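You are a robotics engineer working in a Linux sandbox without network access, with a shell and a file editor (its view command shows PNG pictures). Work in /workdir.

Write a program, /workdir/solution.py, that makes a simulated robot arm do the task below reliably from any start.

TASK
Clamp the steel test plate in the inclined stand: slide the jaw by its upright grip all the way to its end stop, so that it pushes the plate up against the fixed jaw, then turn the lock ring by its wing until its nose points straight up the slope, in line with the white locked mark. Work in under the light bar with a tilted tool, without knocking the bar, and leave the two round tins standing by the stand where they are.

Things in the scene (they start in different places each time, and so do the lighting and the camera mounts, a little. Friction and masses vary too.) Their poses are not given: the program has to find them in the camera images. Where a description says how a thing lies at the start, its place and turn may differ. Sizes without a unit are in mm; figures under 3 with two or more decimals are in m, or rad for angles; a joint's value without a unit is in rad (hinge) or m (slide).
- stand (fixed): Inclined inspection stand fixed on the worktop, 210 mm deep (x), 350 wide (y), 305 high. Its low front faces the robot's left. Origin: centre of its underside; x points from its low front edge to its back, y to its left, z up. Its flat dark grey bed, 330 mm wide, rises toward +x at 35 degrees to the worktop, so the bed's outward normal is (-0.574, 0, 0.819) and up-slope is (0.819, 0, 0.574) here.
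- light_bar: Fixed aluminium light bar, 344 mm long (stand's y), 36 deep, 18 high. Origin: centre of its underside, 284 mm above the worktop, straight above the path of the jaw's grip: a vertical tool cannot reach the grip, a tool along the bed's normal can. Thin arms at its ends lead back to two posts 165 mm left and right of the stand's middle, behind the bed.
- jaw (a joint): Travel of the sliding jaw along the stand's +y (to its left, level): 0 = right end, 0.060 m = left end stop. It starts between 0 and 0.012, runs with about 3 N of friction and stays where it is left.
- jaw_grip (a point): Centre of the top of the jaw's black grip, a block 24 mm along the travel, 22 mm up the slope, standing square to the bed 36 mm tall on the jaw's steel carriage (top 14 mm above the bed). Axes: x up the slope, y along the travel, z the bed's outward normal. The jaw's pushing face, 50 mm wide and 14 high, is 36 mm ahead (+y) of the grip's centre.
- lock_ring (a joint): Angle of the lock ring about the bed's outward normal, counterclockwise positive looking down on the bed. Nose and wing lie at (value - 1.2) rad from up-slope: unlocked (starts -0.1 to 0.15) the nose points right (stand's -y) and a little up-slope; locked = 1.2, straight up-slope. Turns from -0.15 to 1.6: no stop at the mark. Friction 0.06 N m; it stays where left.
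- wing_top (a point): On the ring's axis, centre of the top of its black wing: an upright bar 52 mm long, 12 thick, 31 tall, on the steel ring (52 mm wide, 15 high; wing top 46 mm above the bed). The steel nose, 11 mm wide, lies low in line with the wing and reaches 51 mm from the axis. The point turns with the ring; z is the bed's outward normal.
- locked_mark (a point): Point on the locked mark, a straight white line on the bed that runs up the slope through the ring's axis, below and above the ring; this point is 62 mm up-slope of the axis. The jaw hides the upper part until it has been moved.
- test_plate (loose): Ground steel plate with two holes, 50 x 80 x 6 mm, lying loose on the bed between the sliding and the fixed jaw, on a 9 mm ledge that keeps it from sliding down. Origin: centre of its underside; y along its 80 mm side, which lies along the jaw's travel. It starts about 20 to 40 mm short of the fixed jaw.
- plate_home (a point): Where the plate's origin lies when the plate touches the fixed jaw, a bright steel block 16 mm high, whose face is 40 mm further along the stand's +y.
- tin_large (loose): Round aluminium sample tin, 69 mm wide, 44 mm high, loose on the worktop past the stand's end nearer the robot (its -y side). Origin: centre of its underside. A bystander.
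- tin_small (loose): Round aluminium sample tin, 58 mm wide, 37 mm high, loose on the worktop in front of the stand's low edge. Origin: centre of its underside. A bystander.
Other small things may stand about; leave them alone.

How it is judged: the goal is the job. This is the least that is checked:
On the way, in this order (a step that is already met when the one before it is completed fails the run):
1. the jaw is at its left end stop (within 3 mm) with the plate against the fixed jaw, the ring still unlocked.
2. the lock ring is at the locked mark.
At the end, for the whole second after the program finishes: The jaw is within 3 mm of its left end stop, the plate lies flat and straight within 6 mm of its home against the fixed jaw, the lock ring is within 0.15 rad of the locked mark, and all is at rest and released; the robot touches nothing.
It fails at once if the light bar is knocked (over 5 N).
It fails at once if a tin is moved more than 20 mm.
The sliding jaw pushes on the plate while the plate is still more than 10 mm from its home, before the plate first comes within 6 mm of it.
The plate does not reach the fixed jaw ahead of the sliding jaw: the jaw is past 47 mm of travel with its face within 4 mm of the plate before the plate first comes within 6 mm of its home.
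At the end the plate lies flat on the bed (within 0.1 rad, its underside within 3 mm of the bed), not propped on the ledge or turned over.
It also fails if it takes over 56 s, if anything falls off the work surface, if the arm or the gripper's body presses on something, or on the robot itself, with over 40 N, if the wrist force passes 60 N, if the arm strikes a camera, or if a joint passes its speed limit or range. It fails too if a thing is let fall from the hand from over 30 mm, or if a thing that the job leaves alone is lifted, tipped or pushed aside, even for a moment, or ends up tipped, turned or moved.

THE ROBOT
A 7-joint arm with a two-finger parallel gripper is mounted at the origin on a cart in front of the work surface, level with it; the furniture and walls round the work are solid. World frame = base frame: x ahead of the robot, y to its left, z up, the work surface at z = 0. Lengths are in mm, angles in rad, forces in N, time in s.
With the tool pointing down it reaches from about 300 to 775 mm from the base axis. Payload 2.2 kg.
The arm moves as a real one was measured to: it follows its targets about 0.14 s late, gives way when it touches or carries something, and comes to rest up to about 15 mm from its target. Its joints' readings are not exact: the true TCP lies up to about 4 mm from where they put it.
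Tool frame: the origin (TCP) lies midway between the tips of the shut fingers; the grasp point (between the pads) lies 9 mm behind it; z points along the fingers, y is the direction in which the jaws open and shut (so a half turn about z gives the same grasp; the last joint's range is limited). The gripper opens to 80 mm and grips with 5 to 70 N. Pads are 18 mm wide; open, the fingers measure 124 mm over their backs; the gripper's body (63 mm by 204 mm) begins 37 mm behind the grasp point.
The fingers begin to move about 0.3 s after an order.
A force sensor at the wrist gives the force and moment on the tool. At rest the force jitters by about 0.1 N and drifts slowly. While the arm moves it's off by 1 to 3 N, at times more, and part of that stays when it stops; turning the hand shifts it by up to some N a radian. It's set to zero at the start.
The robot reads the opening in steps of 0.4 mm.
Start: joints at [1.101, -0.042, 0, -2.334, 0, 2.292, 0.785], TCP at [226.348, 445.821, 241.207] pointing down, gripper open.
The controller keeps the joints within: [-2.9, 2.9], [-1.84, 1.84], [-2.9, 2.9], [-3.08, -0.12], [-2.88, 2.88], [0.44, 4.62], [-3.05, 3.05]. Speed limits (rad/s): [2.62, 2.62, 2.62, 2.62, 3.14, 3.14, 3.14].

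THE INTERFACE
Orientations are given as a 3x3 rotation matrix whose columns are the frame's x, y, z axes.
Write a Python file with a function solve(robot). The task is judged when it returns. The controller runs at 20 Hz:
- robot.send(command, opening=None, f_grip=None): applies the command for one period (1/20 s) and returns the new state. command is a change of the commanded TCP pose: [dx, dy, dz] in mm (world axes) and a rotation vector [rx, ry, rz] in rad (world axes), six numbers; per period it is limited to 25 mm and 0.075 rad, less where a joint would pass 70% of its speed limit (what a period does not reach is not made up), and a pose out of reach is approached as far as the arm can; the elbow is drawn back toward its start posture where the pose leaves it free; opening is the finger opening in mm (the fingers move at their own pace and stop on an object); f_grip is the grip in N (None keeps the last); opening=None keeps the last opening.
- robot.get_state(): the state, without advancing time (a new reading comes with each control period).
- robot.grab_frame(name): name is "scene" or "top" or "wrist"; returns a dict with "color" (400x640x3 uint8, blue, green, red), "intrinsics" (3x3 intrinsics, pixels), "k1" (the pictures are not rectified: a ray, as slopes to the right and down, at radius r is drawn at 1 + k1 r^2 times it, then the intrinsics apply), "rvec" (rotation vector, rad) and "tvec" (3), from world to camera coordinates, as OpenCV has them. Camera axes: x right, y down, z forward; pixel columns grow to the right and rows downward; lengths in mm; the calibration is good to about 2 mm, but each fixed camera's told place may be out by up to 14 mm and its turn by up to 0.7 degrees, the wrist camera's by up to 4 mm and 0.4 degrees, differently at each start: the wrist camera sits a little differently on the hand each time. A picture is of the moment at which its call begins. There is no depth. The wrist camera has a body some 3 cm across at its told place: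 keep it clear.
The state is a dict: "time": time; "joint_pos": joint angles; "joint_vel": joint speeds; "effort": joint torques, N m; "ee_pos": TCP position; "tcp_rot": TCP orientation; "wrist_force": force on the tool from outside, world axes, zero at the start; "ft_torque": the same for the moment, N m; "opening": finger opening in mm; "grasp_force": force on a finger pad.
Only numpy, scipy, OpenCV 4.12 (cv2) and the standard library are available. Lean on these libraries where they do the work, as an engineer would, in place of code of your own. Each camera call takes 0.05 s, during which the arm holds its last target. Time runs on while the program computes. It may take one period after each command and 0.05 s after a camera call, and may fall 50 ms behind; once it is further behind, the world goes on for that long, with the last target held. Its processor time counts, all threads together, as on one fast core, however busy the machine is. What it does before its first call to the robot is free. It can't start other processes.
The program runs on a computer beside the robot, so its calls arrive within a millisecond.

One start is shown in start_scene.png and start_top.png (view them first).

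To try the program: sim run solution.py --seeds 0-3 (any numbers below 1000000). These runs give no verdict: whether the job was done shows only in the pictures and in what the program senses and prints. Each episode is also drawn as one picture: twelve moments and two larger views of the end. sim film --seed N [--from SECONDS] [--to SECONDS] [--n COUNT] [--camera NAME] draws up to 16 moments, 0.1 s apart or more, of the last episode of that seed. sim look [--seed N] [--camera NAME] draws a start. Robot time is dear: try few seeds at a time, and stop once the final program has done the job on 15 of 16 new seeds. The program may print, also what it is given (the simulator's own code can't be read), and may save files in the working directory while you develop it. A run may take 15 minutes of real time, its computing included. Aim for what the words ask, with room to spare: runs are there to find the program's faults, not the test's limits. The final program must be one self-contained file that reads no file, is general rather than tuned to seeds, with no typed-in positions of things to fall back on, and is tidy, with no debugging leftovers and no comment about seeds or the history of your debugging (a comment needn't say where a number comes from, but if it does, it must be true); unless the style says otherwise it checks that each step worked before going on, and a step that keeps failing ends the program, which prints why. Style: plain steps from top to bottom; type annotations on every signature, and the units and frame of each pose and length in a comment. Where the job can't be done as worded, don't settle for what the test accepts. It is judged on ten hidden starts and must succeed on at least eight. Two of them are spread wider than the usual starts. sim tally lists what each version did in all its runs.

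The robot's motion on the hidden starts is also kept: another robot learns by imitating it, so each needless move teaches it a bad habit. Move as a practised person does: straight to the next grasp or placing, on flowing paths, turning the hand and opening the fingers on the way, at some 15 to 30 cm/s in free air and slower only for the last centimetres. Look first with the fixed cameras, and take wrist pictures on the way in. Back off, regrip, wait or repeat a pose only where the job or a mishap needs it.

View /workdir/start_scene.png

View /workdir/start_top.png

```bash
cd /workdir; ls -la; sim --help; sim run --help; sim look --help; sim film --help; nproc; python3 -V
```

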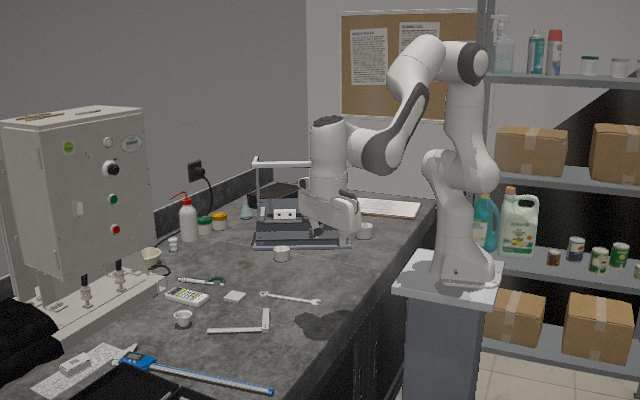

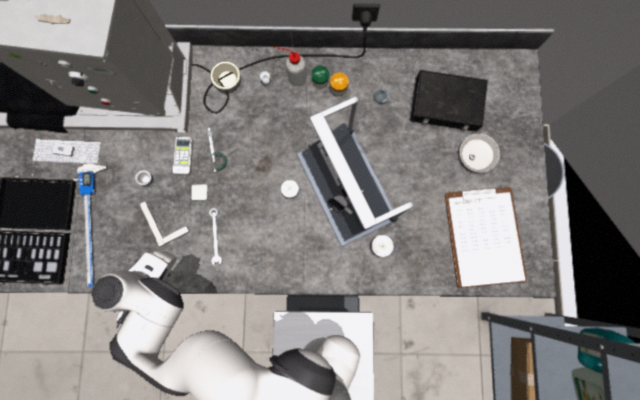

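```text
total 828
drwxr-xr-x  3 agent agent   4096 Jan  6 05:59 .
drwxr-xr-x 23 root  root    4096 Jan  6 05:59 ..
drwxr-xr-x  2 agent agent   4096 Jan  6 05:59 pics
-rw-r--r--  1 agent agent 437067 Jan  1  1970 start_scene.png
-rw-r--r--  1 agent agent 394385 Jan  1  1970 start_top.png
usage: sim [-h] {run,look,film,tally} ...

positional arguments:
  {run,look,film,tally}

options:
  -h, --help            show this help message and exit
usage: sim run [-h] [--seeds SEEDS] [--film] program

positional arguments:
  program

options:
  -h, --help     show this help message and exit
  --seeds SEEDS
  --film
usage: sim look [-h] [--seed SEED] [--camera CAMERA]

options:
  -h, --help       show this help message and exit
  --seed SEED
  --camera CAMERA
usage: sim film [-h] [--seed SEED] [--from START] [--to STOP] [--n N]
                [--camera CAMERA]

options:
  -h, --help       show this help message and exit
  --seed SEED
  --from START
  --to STOP
  --n N
  --camera CAMERA
4
Python 3.13.15
```

```bash
cd /workdir; mkdir -p d; cat > grab.py <<'E'
import pickle, numpy as np, cv2, time, os
def solve(robot):
    s=robot.get_state()
    fr={n:robot.grab_frame(n) for n in ("scene","top","wrist")}
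    k=len([f for f in os.listdir('d') if f.startswith('g')])
    pickle.dump((s,fr),open(f'd/g{k}.pkl','wb'))
    np.set_printoptions(precision=4,suppress=True)
    print(k,s)
    for n,f in fr.items():
        R=cv2.Rodrigues(np.array(f['rvec'],float))[0]
        print(n,f['intrinsics'],f['k1'],-R.T@np.ravel(f['tvec']),R)
E
time sim run grab.py --seeds 0-1; ls -R . ; sim look --seed 2 --camera top; sim tally
```

```text
seed 0: ran (1.45 s)
  peaks (forces smoothed over 0.04 s; joint_speed as a share of its limit): {'wrist_N': 0.02, 'joint_speed': 0.0}
  printed:
    0 {'time': 0.0, 'joint_pos': array([ 1.1009, -0.0418,  0.0001, -2.3348, -0.    ,  2.2922,  0.7854]), 'joint_vel': array([-0.0018, -0.0015, -0.0016, -0.0003,  0.0007,  0.0027,  0.0003]), 'effort': array([ -0.0456, -26.9271,  -0.0172,  20.8853,   0.4691,   2.3339,
            -0.029 ]), 'ee_pos': array([226.2208, 445.5812, 240.9461]), 'tcp_rot': array([[ 0.4527,  0.8917, -0.0004],
           [ 0.8917, -0.4527, -0.0007],
           [-0.0008,  0.    , -1.    ]]), 'wrist_force': array([0., 0., 0.]), 'ft_torque': array([-0.0038, -0.0025, -0.0058]), 'grasp_force': 0.0, 'opening': 80.665}
    scene [[512.5533   0.     308.2811]
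     [  0.     512.5533 196.4939]
     [  0.       0.       1.    ]] -0.11496094638720644 [-240.7785 1487.2412  698.9841] [[-0.9066 -0.4214 -0.023 ]
     [-0.1097  0.288  -0.9513]
     [ 0.4075 -0.8599 -0.3073]]
    top [[442.5075   0.     324.0052]
     [  0.     442.5075 200.1056]
     [  0.       0.       1.    ]] 0.02951195711314862 [ 280.1212   28.7489 1474.5744] [[-0.0031 -1.      0.0017]
     [-0.984   0.0027 -0.1782]
     [ 0.1782 -0.0022 -0.984 ]]
    wrist [[387.1957   0.     317.9195]
     [  0.     387.1957 197.3896]
     [  0.       0.       1.    ]] -0.06500742482368523 [267.5823 511.7191 331.9836] [[ 0.8918 -0.4524  0.0005]
     [-0.4225 -0.8324  0.3587]
     [-0.1618 -0.3201 -0.9334]]
seed 1: ran (1.45 s)
  peaks (forces smoothed over 0.04 s; joint_speed as a share of its limit): {'wrist_N': 0.02, 'joint_speed': 0.0}
  printed:
    1 {'time': 0.0, 'joint_pos': array([ 1.1009, -0.0417,  0.0001, -2.3348,  0.    ,  2.2923,  0.7854]), 'joint_vel': array([-0.0015, -0.0008,  0.0018,  0.0012,  0.0009,  0.0014,  0.0008]), 'effort': array([ -0.0392, -26.8793,   0.0057,  20.9421,   0.5116,   2.3522,
            -0.0297]), 'ee_pos': array([226.2233, 445.5812, 240.9373]), 'tcp_rot': array([[ 0.4527,  0.8917, -0.0004],
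           [ 0.8917, -0.4527, -0.0007],
           [-0.0008,  0.    , -1.    ]]), 'wrist_force': array([0., 0., 0.]), 'ft_torque': array([ 0.0057, -0.0131,  0.0039]), 'grasp_force': 0.0, 'opening': 80.665}
    scene [[512.5533   0.     308.2811]
     [  0.     512.5533 196.4939]
     [  0.       0.       1.    ]] -0.11496094638720644 [-221.1464 1507.9628  693.9916] [[-0.8931 -0.4499 -0.007 ]
     [-0.1324  0.2775 -0.9516]
     [ 0.43   -0.8489 -0.3074]]
    top [[442.5075   0.     324.0052]
     [  0.     442.5075 200.1056]
     [  0.       0.       1.    ]] 0.02951195711314862 [ 270.0033   21.0782 1463.7387] [[-0.0188 -0.9998 -0.0015]
     [-0.9878  0.0188 -0.1547]
     [ 0.1547 -0.0014 -0.988 ]]
    wrist [[387.1957   0.     317.9195]
     [  0.     387.1957 197.3896]
     [  0.       0.       1.    ]] -0.06500742482368523 [267.5786 511.7216 331.9842] [[ 0.8918 -0.4524  0.0005]
     [-0.4225 -0.8324  0.3587]
     [-0.1618 -0.3201 -0.9334]]
2 run
.:
d
grab.py
pics
start_scene.png
start_top.png

./d:
g0.pkl
g1.pkl

./pics:
picture: /workdir/pics/look_1.png
version 1, grab.py: 2 runs, on seeds 0-1; peak wrist force 0 N, highest fall 0 mm, largest shift of a thing to be left alone 0 mm
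The program as it stands hasn't run.

real	0m17.051s
user	0m0.054s
sys	0m0.021s
```

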